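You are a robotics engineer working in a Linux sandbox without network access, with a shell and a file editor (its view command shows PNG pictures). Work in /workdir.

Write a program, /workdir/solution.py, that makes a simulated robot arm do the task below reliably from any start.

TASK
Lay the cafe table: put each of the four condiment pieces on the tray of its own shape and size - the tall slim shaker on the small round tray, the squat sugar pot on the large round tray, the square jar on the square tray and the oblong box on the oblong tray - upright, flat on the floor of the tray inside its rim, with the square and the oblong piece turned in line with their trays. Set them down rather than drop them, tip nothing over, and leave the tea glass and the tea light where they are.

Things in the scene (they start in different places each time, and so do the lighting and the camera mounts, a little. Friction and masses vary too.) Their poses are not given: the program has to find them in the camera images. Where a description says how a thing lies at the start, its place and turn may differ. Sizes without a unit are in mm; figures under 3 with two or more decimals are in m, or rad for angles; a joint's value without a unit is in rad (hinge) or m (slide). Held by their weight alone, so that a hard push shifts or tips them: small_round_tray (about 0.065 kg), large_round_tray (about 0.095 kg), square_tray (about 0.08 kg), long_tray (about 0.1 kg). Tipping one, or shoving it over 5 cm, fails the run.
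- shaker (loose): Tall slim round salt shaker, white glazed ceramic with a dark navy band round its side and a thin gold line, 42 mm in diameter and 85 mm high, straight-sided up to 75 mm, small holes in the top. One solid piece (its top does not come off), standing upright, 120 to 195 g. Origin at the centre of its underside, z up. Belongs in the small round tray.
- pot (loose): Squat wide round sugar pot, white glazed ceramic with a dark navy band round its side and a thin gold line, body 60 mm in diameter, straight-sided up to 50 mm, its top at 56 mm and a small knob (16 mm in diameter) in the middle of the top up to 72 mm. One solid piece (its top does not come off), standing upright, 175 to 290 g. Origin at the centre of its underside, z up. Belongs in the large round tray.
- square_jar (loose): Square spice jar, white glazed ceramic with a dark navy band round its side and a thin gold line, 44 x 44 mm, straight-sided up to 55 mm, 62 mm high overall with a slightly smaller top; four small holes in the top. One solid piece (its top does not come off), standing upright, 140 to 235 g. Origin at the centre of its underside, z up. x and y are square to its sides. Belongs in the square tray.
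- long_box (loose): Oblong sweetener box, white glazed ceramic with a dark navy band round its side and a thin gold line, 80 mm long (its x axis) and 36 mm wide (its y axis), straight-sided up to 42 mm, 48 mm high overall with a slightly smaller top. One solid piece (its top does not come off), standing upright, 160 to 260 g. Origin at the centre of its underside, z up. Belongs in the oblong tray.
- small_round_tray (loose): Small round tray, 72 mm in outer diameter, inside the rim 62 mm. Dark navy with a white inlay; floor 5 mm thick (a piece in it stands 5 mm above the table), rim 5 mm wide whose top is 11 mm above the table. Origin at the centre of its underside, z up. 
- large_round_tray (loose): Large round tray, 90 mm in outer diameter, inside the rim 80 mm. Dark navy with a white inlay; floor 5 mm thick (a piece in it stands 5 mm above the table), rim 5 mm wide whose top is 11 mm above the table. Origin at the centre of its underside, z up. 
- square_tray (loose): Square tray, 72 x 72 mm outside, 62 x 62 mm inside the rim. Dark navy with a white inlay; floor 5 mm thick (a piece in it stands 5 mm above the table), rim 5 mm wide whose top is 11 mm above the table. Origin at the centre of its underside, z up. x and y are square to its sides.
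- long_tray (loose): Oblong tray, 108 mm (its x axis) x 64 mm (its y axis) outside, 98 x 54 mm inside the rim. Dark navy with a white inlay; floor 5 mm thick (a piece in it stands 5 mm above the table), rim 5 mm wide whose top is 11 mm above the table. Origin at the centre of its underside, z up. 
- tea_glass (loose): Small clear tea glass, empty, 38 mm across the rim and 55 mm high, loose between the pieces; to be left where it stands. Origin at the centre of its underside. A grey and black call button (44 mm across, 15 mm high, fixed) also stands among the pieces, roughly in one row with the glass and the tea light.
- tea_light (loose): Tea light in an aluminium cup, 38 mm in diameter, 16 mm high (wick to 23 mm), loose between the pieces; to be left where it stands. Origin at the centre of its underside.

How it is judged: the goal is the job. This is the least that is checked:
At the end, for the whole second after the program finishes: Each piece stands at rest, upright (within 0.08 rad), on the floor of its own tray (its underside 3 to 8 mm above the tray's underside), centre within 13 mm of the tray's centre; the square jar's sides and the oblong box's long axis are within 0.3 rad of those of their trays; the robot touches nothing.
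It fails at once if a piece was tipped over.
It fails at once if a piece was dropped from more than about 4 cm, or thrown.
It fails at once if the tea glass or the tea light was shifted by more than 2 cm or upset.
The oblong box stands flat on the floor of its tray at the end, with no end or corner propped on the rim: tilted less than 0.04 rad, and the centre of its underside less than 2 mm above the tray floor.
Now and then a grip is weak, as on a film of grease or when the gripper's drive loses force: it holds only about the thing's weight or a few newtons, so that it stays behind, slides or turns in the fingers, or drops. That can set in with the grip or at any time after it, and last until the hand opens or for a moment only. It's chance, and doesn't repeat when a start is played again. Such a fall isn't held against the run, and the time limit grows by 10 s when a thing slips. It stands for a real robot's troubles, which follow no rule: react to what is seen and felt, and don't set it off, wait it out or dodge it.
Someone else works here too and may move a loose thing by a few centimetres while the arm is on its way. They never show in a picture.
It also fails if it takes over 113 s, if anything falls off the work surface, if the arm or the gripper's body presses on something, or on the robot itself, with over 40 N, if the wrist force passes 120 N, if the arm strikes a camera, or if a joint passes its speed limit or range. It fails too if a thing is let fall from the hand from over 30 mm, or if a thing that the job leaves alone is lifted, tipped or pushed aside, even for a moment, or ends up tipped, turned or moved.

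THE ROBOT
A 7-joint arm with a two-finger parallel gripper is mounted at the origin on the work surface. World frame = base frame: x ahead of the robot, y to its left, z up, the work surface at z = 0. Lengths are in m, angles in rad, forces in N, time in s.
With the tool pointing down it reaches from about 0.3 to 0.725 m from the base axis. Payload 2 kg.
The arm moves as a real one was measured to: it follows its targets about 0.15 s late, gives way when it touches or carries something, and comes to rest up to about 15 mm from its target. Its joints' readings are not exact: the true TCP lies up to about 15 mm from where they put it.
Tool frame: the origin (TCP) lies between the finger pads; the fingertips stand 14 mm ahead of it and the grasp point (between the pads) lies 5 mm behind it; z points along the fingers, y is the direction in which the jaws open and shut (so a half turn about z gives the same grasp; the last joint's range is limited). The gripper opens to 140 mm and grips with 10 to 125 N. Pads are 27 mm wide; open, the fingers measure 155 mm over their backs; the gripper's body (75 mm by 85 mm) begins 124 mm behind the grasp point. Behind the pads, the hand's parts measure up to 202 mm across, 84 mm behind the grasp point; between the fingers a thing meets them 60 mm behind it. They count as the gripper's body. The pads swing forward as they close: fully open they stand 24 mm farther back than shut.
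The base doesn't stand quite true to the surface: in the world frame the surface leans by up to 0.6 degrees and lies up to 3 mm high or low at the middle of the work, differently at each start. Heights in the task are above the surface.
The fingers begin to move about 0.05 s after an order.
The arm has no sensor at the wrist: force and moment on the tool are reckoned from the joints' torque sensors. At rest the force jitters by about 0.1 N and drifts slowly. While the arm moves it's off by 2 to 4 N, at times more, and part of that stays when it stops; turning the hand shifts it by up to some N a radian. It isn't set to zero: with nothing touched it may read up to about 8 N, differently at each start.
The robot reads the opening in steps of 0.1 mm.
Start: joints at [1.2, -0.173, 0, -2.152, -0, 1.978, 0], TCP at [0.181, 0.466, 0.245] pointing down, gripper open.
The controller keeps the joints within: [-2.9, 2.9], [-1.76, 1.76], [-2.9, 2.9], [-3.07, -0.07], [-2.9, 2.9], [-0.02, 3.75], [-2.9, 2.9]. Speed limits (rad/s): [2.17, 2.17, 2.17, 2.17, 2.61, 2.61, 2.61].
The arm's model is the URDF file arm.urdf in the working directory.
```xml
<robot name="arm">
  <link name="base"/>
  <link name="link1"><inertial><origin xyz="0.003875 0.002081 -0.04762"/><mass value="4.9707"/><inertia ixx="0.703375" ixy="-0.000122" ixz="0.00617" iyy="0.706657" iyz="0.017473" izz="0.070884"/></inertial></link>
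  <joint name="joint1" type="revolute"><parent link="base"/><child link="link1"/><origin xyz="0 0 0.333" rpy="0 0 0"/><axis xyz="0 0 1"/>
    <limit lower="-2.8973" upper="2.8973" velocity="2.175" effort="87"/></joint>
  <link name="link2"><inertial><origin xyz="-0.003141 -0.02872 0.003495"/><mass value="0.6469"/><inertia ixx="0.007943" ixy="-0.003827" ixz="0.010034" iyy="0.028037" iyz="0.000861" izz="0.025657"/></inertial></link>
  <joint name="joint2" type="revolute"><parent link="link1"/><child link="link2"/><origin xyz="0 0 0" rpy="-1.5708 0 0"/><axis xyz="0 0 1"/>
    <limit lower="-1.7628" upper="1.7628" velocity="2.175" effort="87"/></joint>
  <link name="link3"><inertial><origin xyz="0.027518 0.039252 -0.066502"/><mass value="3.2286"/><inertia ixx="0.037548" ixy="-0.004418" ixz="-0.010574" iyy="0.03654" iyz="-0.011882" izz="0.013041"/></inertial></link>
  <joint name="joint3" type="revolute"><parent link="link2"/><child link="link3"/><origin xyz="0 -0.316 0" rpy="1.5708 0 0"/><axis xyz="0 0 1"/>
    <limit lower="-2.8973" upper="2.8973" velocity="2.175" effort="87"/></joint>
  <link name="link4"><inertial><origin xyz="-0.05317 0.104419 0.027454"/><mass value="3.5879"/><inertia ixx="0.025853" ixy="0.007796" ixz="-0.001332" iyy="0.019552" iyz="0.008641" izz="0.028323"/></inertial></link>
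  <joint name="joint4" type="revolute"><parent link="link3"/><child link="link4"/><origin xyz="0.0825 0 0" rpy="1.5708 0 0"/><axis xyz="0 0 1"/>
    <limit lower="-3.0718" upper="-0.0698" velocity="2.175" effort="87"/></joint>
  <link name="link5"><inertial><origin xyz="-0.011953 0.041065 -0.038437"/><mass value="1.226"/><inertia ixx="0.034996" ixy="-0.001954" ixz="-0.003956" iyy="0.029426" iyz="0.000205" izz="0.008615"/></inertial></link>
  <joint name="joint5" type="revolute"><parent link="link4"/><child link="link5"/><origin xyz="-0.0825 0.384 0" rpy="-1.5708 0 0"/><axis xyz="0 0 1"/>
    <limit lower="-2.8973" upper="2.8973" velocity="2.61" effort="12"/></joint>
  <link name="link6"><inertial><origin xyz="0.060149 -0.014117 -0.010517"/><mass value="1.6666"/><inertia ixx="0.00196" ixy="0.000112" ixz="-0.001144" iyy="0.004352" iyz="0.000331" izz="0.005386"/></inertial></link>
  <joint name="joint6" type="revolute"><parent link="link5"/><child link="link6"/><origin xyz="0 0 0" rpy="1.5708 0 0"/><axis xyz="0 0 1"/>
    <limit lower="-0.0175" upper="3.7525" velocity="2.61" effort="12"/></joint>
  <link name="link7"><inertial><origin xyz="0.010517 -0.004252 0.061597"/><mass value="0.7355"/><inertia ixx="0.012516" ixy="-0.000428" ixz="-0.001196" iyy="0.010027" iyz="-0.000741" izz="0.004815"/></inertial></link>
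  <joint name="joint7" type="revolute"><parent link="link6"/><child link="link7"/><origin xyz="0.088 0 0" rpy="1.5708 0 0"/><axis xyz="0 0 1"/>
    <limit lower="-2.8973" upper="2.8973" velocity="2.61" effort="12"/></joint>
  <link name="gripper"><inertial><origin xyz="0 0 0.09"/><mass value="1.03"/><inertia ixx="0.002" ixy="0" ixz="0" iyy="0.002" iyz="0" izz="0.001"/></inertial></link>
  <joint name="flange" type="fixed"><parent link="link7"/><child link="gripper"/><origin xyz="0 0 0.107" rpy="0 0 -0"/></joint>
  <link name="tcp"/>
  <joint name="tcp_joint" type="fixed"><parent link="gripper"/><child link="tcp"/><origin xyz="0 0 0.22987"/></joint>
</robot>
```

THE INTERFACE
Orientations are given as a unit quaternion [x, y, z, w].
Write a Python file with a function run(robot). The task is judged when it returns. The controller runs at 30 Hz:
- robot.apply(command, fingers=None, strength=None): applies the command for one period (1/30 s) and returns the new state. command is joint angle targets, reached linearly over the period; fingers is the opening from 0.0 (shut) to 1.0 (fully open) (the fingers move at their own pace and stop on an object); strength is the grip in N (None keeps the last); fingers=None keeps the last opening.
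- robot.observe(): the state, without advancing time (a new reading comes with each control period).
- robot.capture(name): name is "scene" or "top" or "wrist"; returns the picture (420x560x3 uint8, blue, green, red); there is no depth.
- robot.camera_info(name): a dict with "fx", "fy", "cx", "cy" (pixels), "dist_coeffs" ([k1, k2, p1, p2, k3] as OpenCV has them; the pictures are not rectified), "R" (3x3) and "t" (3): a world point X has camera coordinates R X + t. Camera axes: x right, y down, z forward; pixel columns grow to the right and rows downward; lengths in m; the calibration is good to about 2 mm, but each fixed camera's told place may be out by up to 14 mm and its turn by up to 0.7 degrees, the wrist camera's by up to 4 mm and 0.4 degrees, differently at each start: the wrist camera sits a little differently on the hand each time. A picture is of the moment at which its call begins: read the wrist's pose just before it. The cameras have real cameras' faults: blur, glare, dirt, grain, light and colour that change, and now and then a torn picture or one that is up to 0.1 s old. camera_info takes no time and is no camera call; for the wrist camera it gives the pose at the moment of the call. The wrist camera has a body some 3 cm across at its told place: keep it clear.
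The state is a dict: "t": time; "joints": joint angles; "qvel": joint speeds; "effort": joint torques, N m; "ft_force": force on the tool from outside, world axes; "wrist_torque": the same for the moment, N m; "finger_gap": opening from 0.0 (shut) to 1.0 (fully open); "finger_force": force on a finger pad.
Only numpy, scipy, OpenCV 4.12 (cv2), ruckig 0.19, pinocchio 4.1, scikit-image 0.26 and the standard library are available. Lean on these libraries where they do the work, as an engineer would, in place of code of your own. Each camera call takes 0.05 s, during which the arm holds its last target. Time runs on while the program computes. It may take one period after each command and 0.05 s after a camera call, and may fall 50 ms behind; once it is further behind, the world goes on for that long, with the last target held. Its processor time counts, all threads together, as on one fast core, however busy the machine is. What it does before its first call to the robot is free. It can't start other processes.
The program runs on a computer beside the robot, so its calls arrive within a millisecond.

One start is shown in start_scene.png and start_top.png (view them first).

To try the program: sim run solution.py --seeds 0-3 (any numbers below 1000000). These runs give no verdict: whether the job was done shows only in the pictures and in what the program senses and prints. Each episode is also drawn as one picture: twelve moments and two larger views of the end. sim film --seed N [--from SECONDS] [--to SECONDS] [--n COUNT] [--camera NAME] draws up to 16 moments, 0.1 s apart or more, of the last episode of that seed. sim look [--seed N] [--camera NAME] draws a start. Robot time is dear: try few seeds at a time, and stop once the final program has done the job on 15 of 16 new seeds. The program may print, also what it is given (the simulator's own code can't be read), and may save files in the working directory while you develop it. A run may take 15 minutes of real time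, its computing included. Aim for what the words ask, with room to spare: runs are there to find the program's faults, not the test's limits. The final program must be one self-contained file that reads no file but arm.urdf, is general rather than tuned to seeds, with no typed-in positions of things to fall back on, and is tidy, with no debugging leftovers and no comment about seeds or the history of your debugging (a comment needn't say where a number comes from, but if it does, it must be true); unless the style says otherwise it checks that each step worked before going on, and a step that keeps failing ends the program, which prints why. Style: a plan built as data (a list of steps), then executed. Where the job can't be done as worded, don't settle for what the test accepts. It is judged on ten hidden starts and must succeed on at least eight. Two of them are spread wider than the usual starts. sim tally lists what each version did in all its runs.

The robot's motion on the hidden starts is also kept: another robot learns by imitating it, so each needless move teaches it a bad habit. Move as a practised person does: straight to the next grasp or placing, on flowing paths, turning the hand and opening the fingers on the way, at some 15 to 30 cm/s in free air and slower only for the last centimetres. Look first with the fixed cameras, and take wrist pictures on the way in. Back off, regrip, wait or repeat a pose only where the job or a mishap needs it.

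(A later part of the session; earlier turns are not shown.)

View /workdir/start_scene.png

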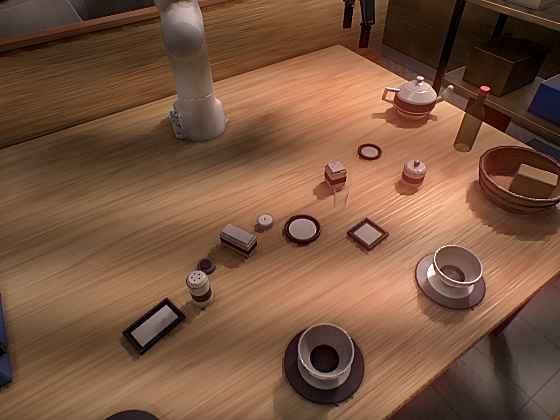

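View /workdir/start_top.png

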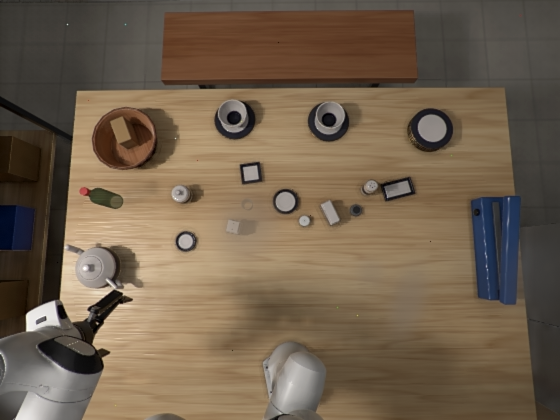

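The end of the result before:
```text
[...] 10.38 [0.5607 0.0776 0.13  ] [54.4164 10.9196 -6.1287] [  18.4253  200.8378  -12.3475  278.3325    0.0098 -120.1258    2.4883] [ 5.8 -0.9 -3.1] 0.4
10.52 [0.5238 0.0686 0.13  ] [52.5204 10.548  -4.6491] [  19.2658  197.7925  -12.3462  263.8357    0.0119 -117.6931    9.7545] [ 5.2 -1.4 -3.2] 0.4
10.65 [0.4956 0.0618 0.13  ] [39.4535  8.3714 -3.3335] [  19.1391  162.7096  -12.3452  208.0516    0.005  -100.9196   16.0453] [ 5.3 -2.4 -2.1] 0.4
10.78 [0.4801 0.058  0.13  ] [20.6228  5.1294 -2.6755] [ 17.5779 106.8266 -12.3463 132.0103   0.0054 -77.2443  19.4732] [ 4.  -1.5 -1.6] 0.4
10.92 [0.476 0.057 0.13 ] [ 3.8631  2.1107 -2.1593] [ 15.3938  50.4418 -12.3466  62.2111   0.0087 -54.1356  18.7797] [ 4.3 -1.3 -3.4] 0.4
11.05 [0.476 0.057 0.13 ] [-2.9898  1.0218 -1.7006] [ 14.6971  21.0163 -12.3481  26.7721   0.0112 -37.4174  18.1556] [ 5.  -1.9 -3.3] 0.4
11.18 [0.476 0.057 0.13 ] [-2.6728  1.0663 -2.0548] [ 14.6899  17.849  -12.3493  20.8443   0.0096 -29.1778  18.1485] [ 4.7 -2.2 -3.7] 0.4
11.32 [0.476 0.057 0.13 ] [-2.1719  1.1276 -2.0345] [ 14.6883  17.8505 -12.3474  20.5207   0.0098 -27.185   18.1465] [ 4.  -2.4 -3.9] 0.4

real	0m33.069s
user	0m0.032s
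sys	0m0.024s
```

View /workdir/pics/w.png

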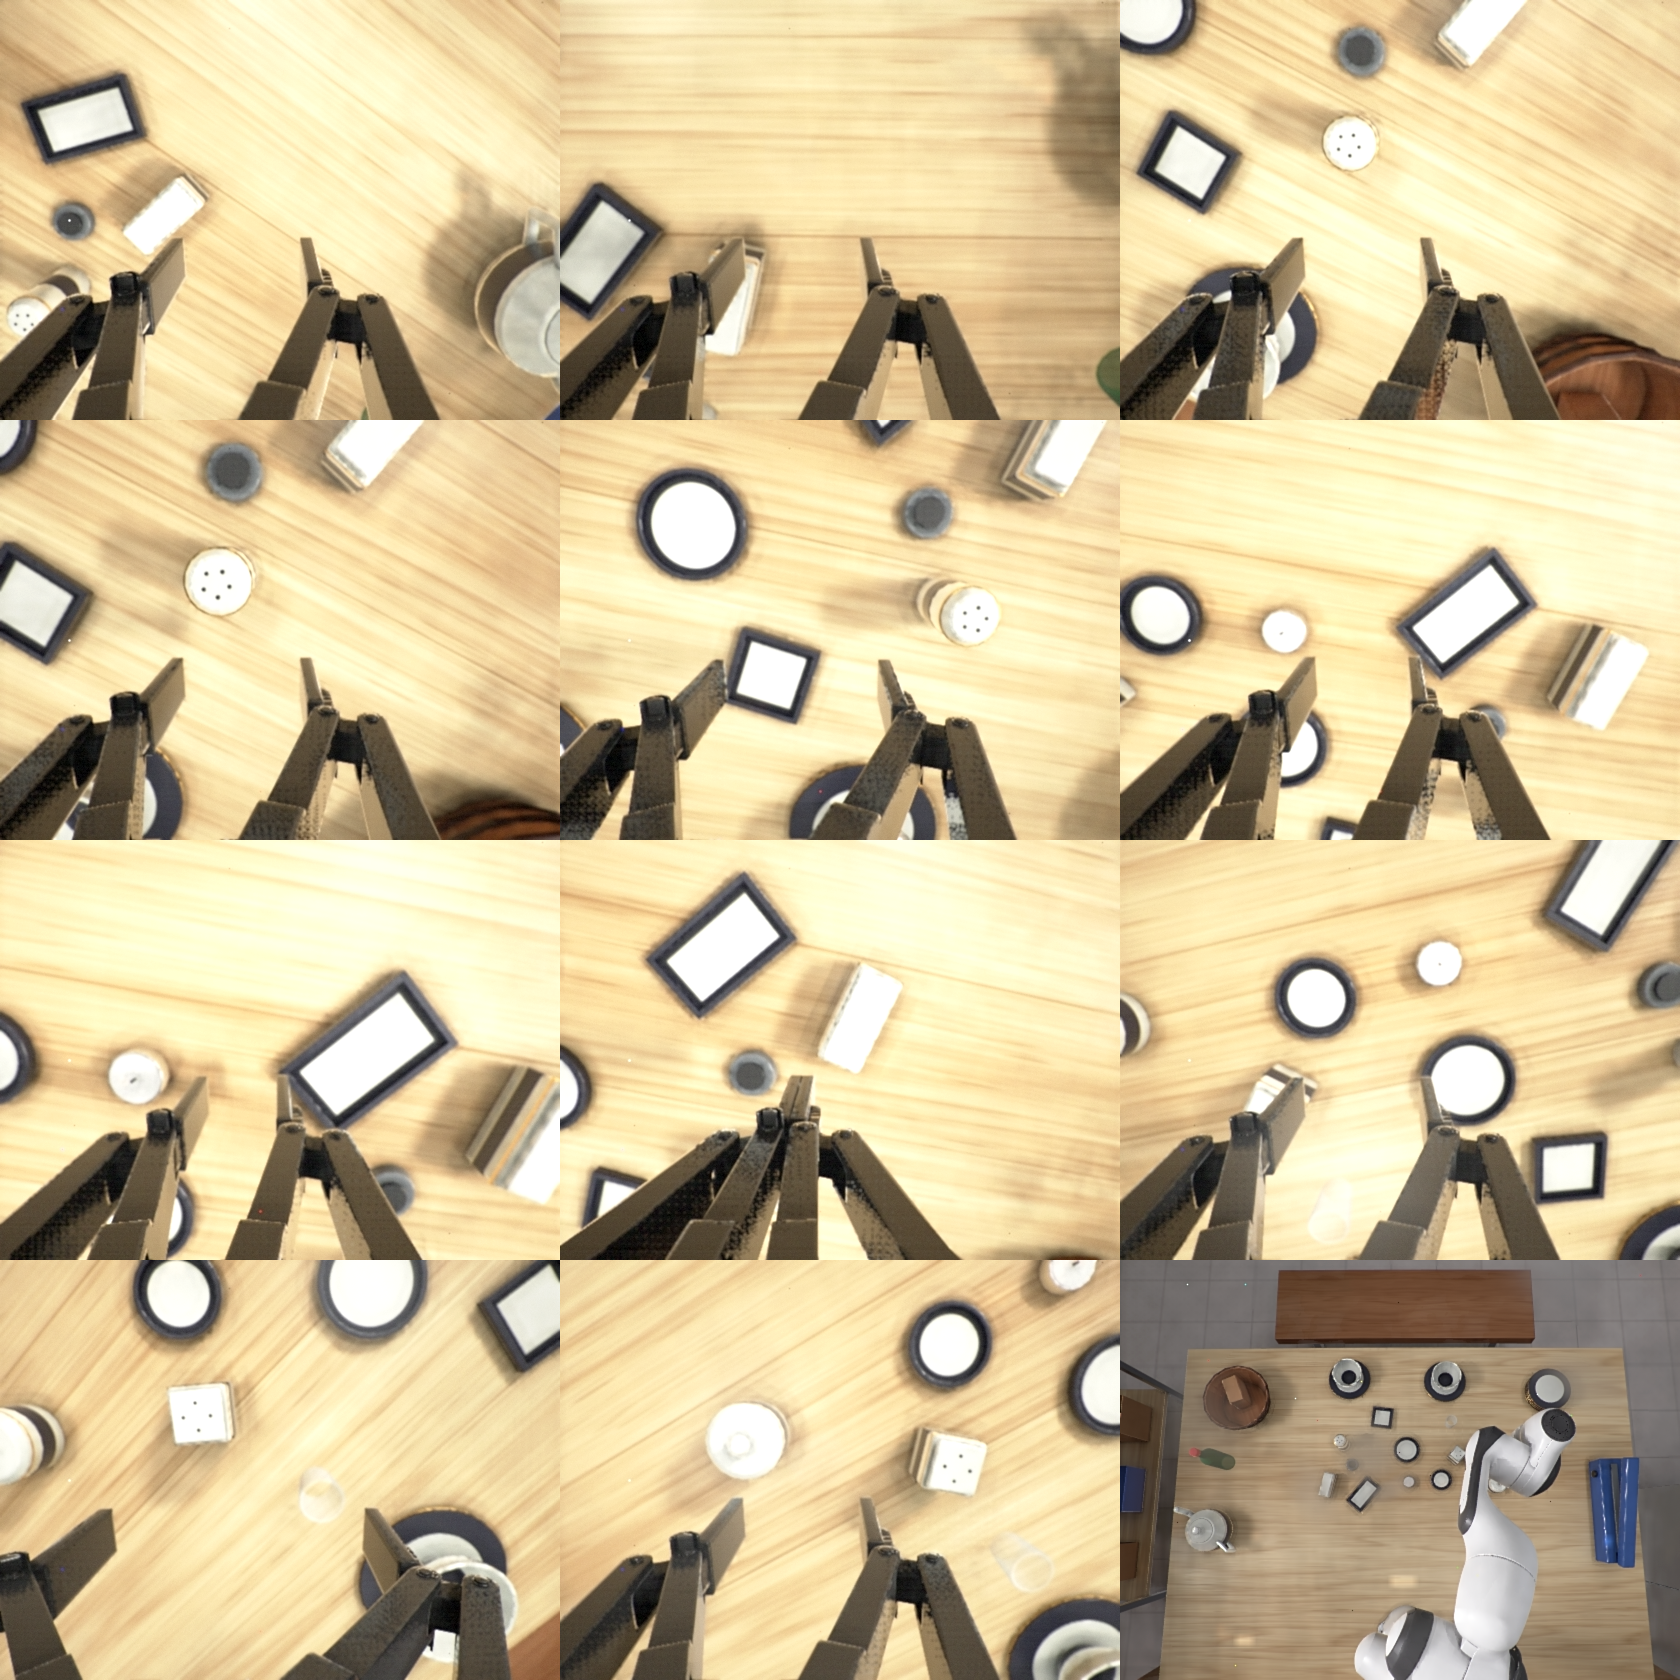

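```bash
cd /workdir; cat > dev/ident.py <<'E'
import pickle,numpy as np
np.set_printoptions(precision=4,suppress=True,linewidth=170)
log,pics=pickle.load(open('data/p1_0.pkl','rb'))
t=np.array([s['t'] for _,_,s in log]);qc=np.array([q for _,q,_ in log]);q=np.array([s['joints'] for *_,s in log]);v=np.array([s['qvel'] for *_,s in log])
vv=np.gradient(q,t,axis=0);a=np.gradient(vv,t,axis=0)
for j in range(7):
    m=abs(vv[:,j])>.02
    if m.sum()<10: continue
    for dl in (0,.017,.033,.05):
        e=np.interp(t-dl,t,qc[:,j])-q[:,j]
        A=np.c_[vv[:,j],np.sign(vv[:,j]),a[:,j],np.ones(len(t))][m]
        x=np.linalg.lstsq(A,e[m],rcond=None)[0]; print(j,dl,x,(A@x-e[m]).std().round(4))
print([round(s['finger_gap'],3) for *_,s in log[:20]])
E
python3 dev/ident.py
cat > dev/probe0.py <<'E'
import numpy as np, pickle
def run(robot):
    out={}
    for n in ("top","scene"):
        out[n]=(robot.camera_info(n),[robot.capture(n) for _ in range(3)])
    out['wrist']=(robot.camera_info('wrist'),[robot.capture('wrist')])
    k=int(abs(out['top'][0]['t'][0])*1e7)%100000
    pickle.dump(out,open(f'/workdir/data/f_{k:05d}.pkl','wb')); print(k)
E
sim run dev/probe0.py --seeds 0-15 | grep -v peaks | tr '\n' ' '
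```

```text
0 0 [ 0.1375  0.0144  0.0102 -0.0005] 0.0036
0 0.017 [ 0.1224  0.0141  0.0082 -0.0005] 0.0034
0 0.033 [ 0.1081  0.0137  0.0063 -0.0005] 0.0034
0 0.05 [ 0.0924  0.0134  0.0047 -0.0005] 0.0034
1 0 [ 0.1925  0.0159  0.0201 -0.012 ] 0.0116
1 0.017 [ 0.1798  0.0154  0.0175 -0.0119] 0.011
1 0.033 [ 0.1678  0.0149  0.0151 -0.0118] 0.0105
1 0.05 [ 0.154   0.0144  0.0129 -0.0118] 0.0101
2 0 [ 0.0645 -0.0047  0.0337  0.0074] 0.0089
2 0.017 [ 0.0645 -0.0047  0.0337  0.0074] 0.0089
2 0.033 [ 0.0645 -0.0047  0.0337  0.0074] 0.0089
2 0.05 [ 0.0645 -0.0047  0.0337  0.0074] 0.0089
3 0 [ 0.2104  0.0159  0.0173 -0.0029] 0.015
3 0.017 [ 0.1965  0.0152  0.0144 -0.0032] 0.0146
3 0.033 [ 0.1834  0.0145  0.0116 -0.0035] 0.0143
3 0.05 [ 0.1685  0.0139  0.009  -0.0037] 0.0141
5 0 [ 0.1827  0.0326  0.0154 -0.0065] 0.0155
5 0.017 [ 0.1705  0.0321  0.0131 -0.0064] 0.0152
5 0.033 [ 0.1589  0.0317  0.0109 -0.0063] 0.0149
5 0.05 [ 0.1449  0.0315  0.0088 -0.0063] 0.0147
6 0 [0.1826 0.013  0.012  0.0045] 0.0084
6 0.017 [0.1675 0.0126 0.0093 0.0047] 0.0083
6 0.033 [0.1534 0.0122 0.0068 0.0049] 0.0083
6 0.05 [0.1373 0.012  0.0046 0.005 ] 0.0083
[1.0, 0.983, 0.929, 0.87, 0.811, 0.752, 0.692, 0.632, 0.573, 0.516, 0.502, 0.5, 0.5, 0.5, 0.5, 0.5, 0.5, 0.5, 0.5, 0.5]
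seed 0: ran (1.65 s)   printed:     10634 seed 1: ran (1.65 s)   printed:     70446 seed 2: ran (1.65 s)   printed:     1109 seed 3: ran (1.65 s)   printed:     30452 seed 4: ran (1.65 s)   printed:     55221 seed 5: ran (1.65 s)   printed:     76941 seed 6: ran (1.65 s)   printed:     55504 seed 7: ran (1.65 s)   printed:     18180 seed 8: ran (1.65 s)   printed:     9209 seed 9: ran (1.65 s)   printed:     11870 seed 10: ran (1.65 s)   printed:     65435 seed 11: ran (1.65 s)   printed:     86842 seed 12: ran (1.72 s, 0.07 s of it while the program computed)   printed:     40219 seed 13: ran (1.65 s)   printed:     22299 seed 14: ran (1.65 s)   printed:     21261 seed 15: ran (1.65 s)   printed:     42193 16 run
```

```bash
cd /workdir; i=0; for k in 10634 70446 01109 30452 55221 76941 55504 18180 09209 11870 65435 86842 40219 22299 21261 42193; do mv data/f_$k.pkl data/fix_$i.pkl; i=$((i+1)); done
cat > dev/show2.py <<'E'
import pickle,cv2,numpy as np
for n,sl in(('top',np.s_[130:290,130:450]),('scene',np.s_[110:370,60:480])):
    a=[]
    for i in range(16):
        d=pickle.load(open(f'data/fix_{i}.pkl','rb'))
        im=np.median(d[n][1],axis=0).astype(np.uint8)[sl]
        f=2 if n=='top' else 1.2
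        a.append(cv2.resize(im,None,fx=f,fy=f,interpolation=cv2.INTER_CUBIC))
    c=3 if n=='top' else 4
    while len(a)%c: a.append(a[0]*0)
    cv2.imwrite(f'pics/{n}.png',np.vstack([np.hstack(a[i:i+c]) for i in range(0,len(a),c)]))
E
python3 dev/show2.py
```

View /workdir/pics/top.png

View /workdir/pics/scene.png

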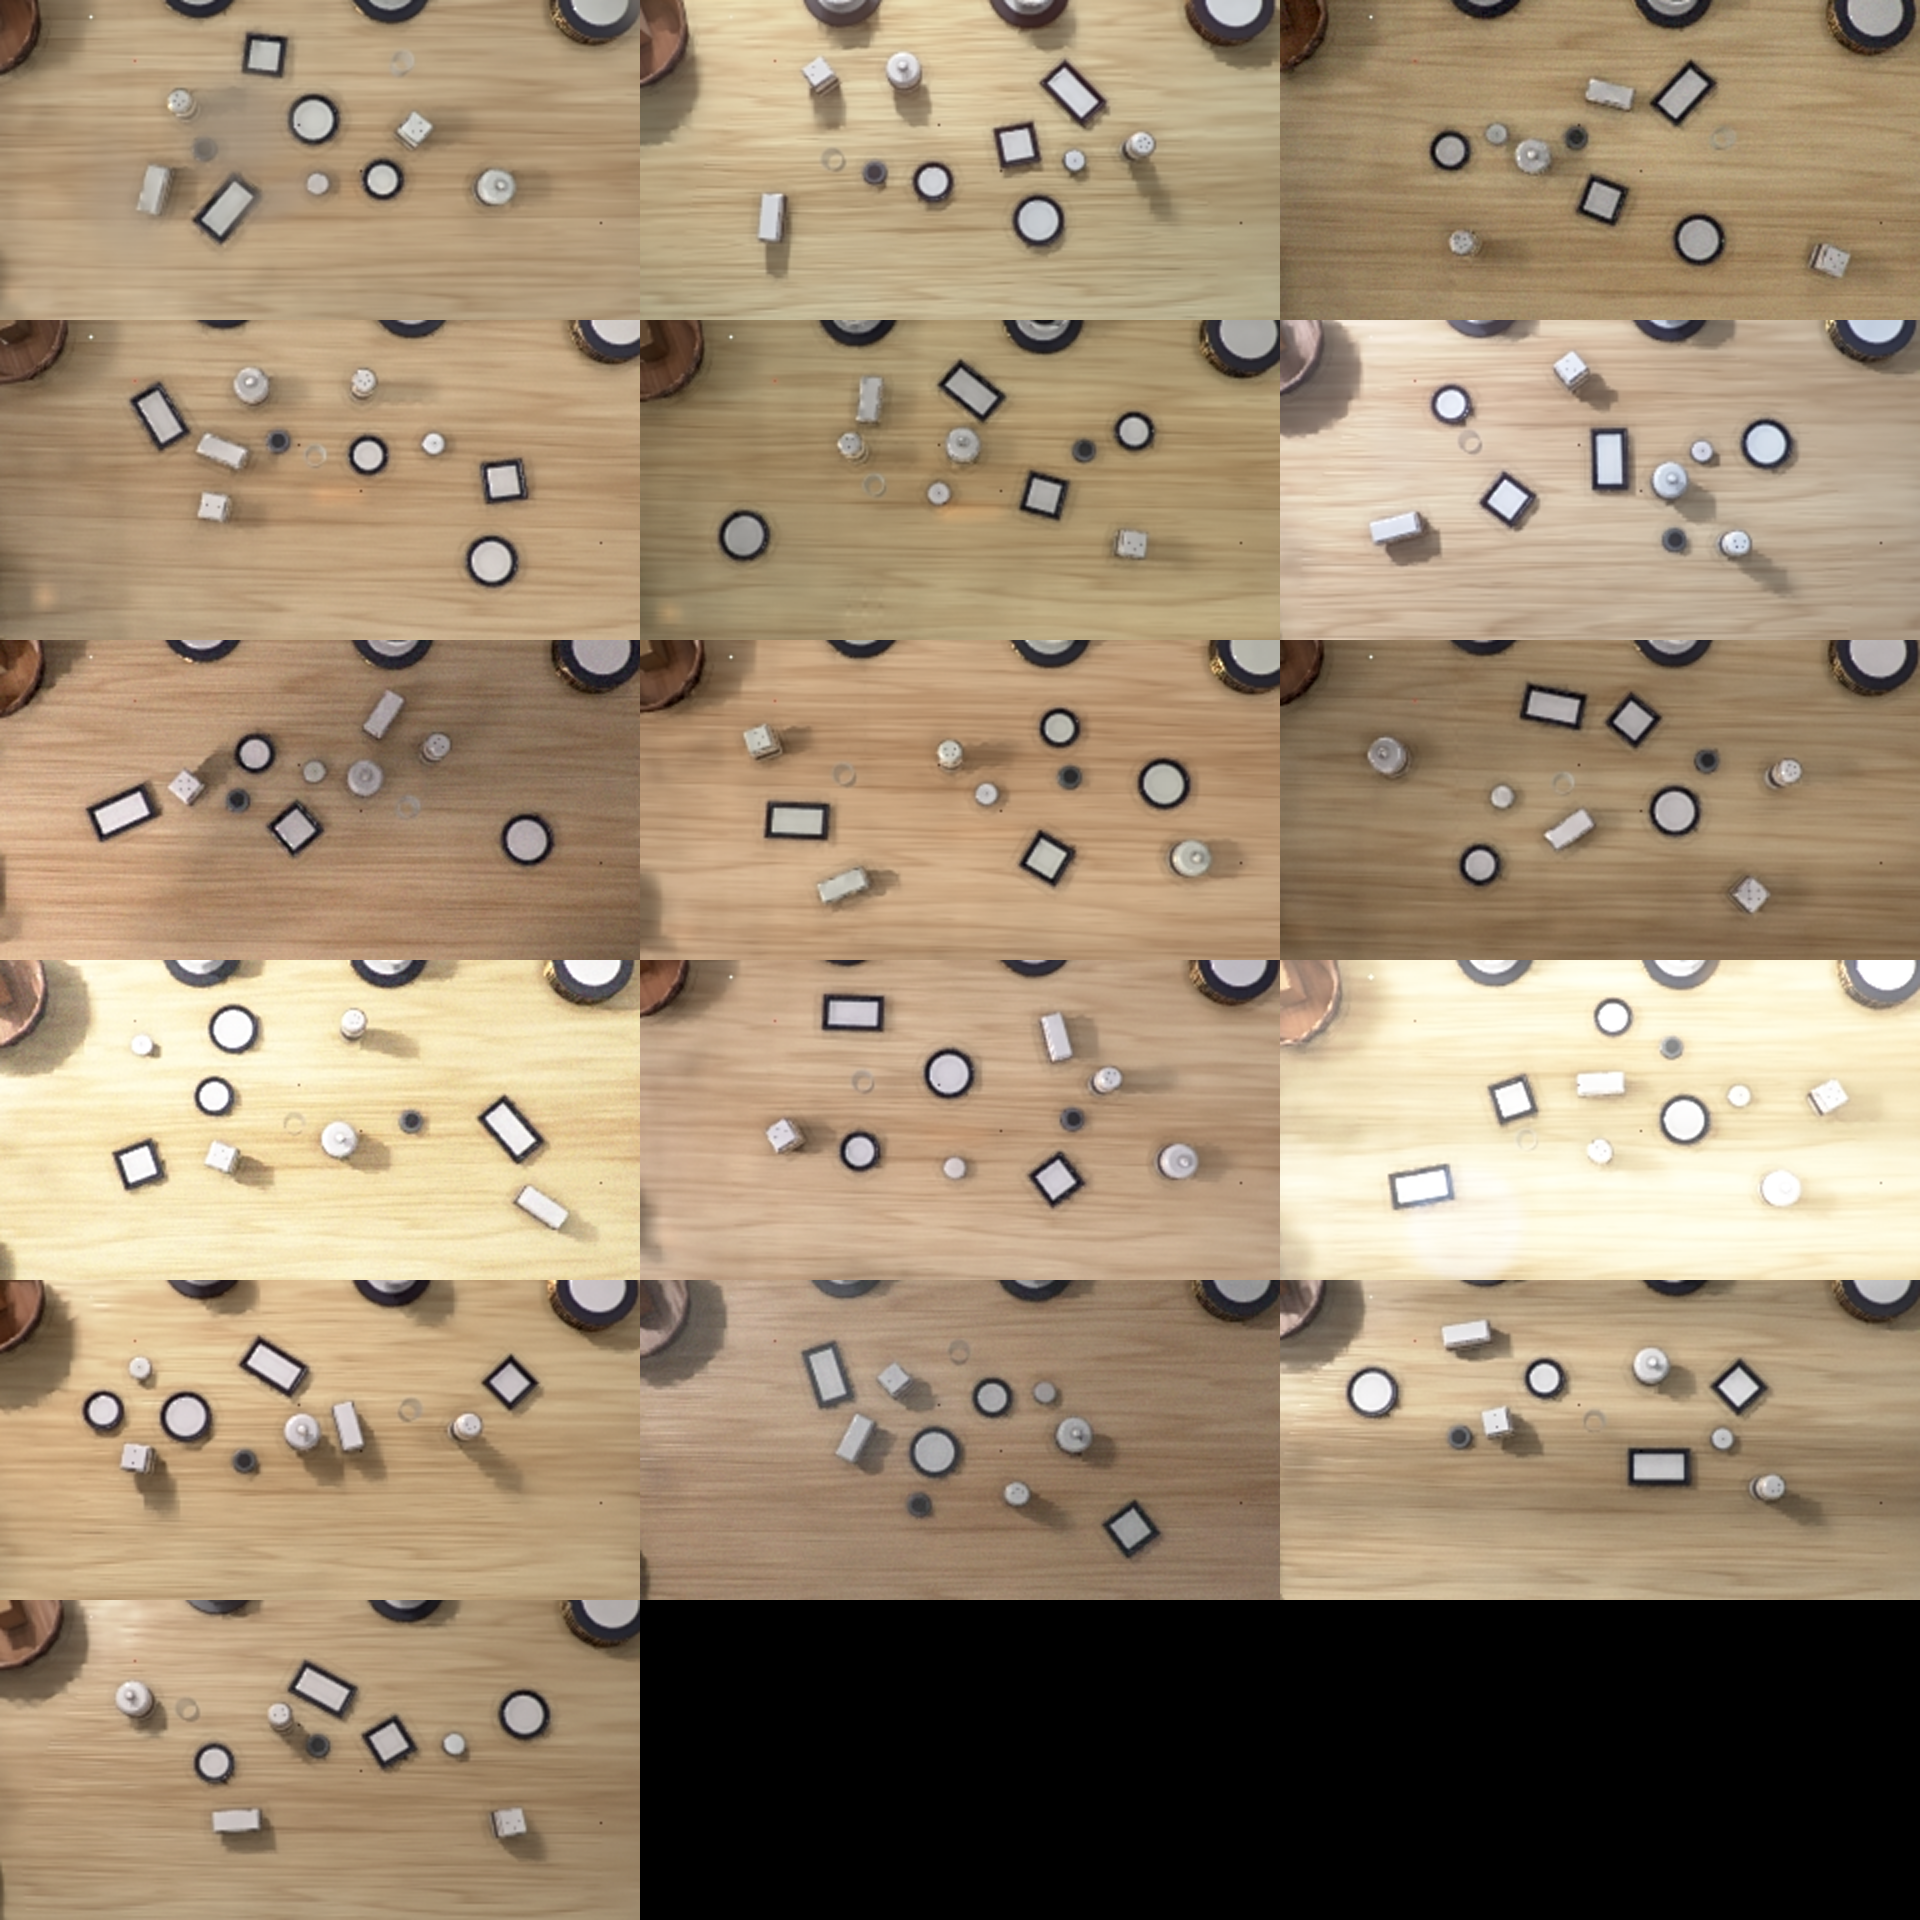

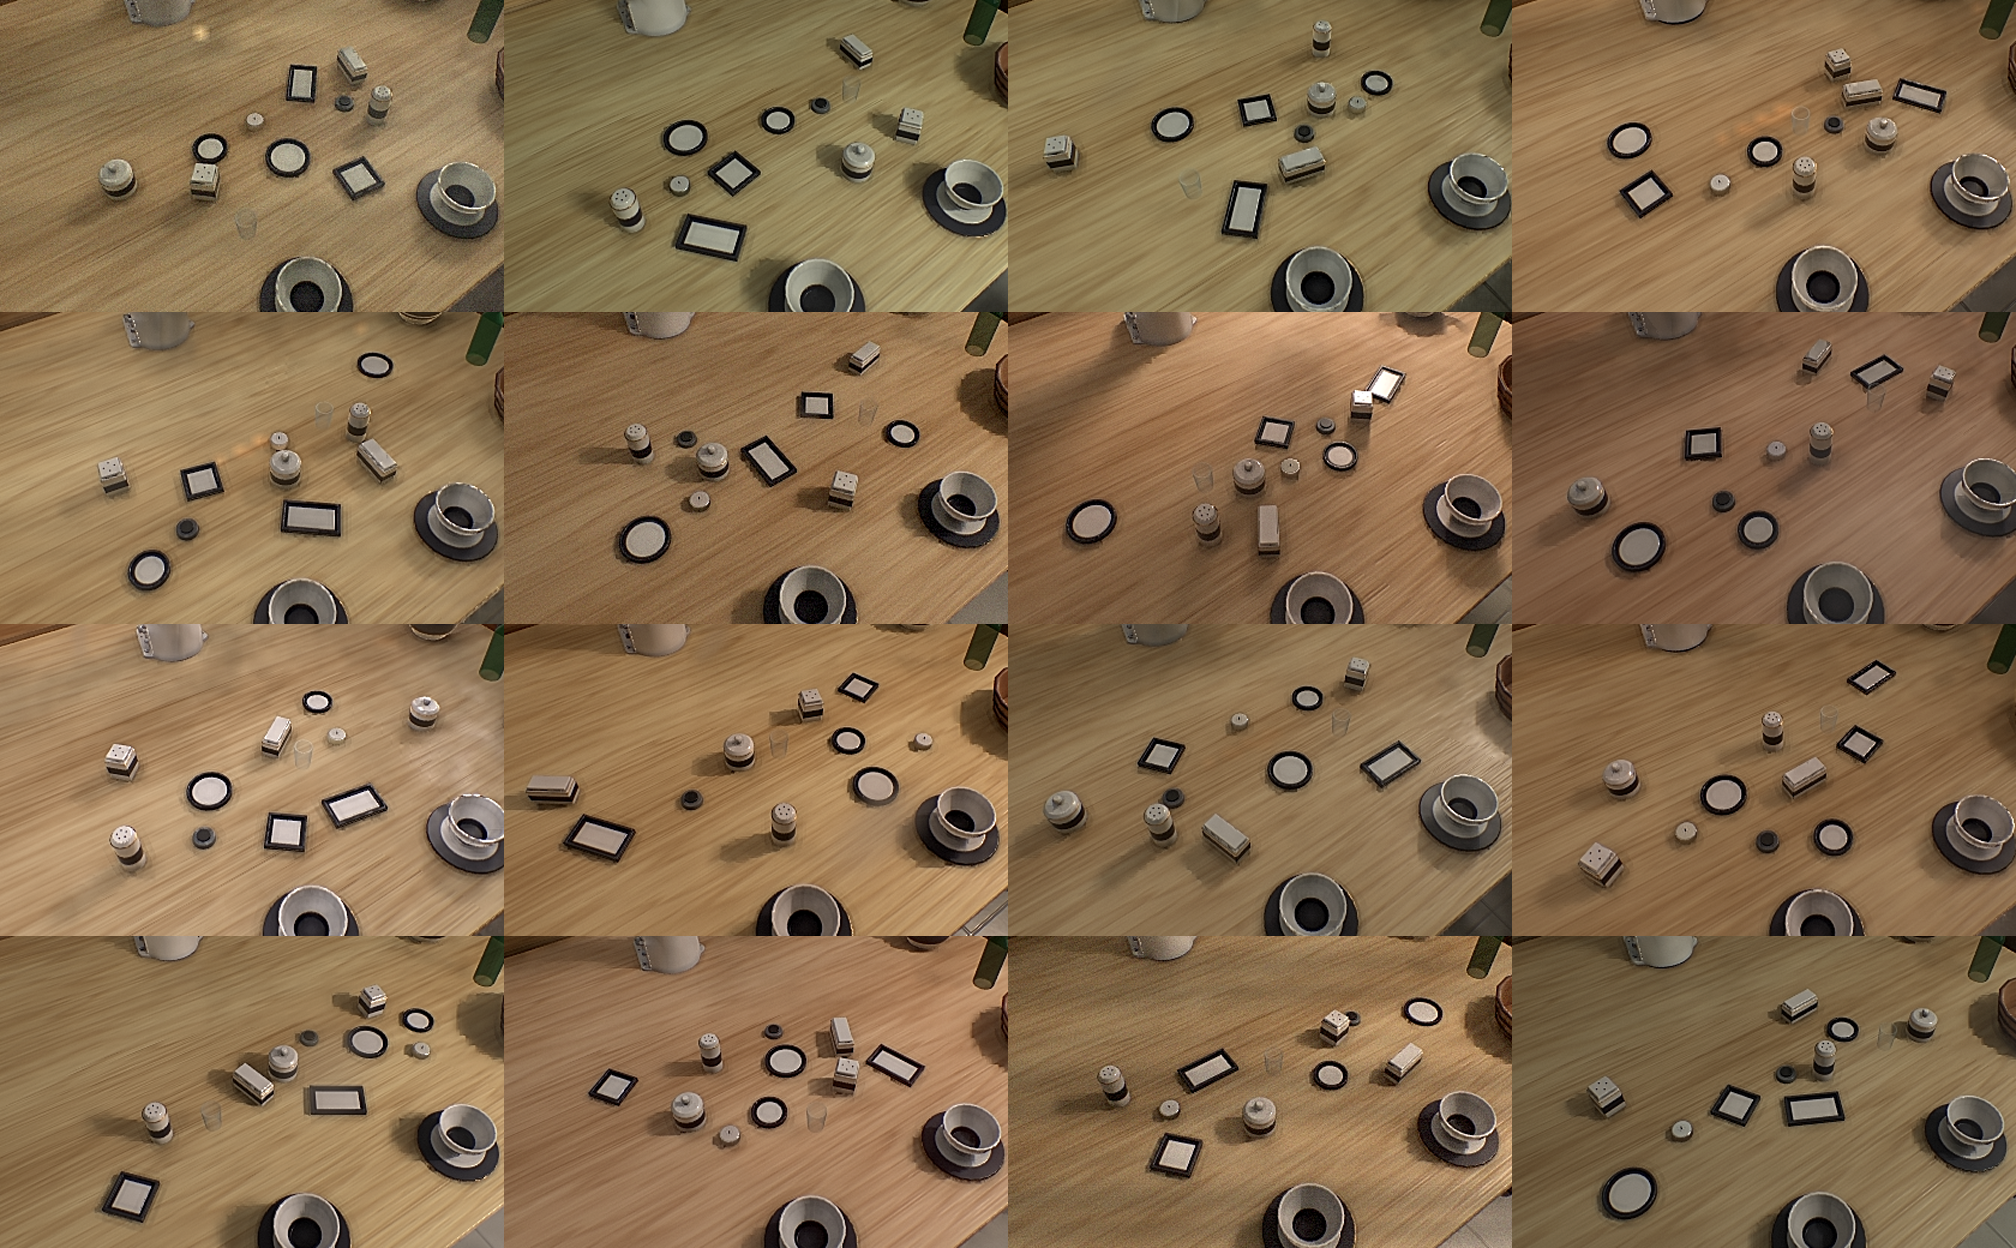

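```bash
cd /workdir; cat > dev/show3.py <<'E'
import pickle,cv2,numpy as np
log,pics=pickle.load(open('data/p1_0.pkl','rb'))
def feat(im):
    f=cv2.GaussianBlur(im.astype(np.float32),(0,0),.8)+8
    L=np.log(f); L-=np.median(L.reshape(-1,3),axis=0)
    return L[...,0]-L[...,2], L.mean(2)
crops=[(pics[8][3],(440,210)),(pics[6][3],(340,130)),(pics[7][3],(420,190)),(pics[12][3],(130,120)),(pics[12][3],(335,140)),(pics[11][3],(140,100)),(pics[6][3],(70,50)),(pics[8][3],(300,150))]
rows=[]
for im,(x,y) in crops:
    c,l=feat(im); s=np.s_[y:y+120,x:x+120]
    g=lambda a:cv2.cvtColor(np.clip(a,0,255).astype(np.uint8),cv2.COLOR_GRAY2BGR)
    rows.append(np.vstack([cv2.resize(a,None,fx=4,fy=4,interpolation=cv2.INTER_CUBIC) for a in (im[s],g(c[s]*300+80))]))
cv2.imwrite('pics/z.png',np.vstack([np.hstack(rows[:4]),np.hstack(rows[4:])]))
rows=[]
for i in (1,6,11,13):
  d=pickle.load(open(f'data/fix_{i}.pkl','rb'));r=[]
  for n,sl in(('top',np.s_[130:290,150:430]),('scene',np.s_[150:310,140:420])):
    im=np.mean(d[n][1],axis=0).astype(np.uint8); c,l=feat(im[sl])
    r+=[im[sl],g(c*300+80)]
  rows.append(cv2.resize(np.hstack(r),None,fx=1.8,fy=1.8,interpolation=cv2.INTER_CUBIC))
cv2.imwrite('pics/z2.png',np.vstack(rows))
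E
python3 dev/show3.py
```

View /workdir/pics/z.png

View /workdir/pics/z2.png

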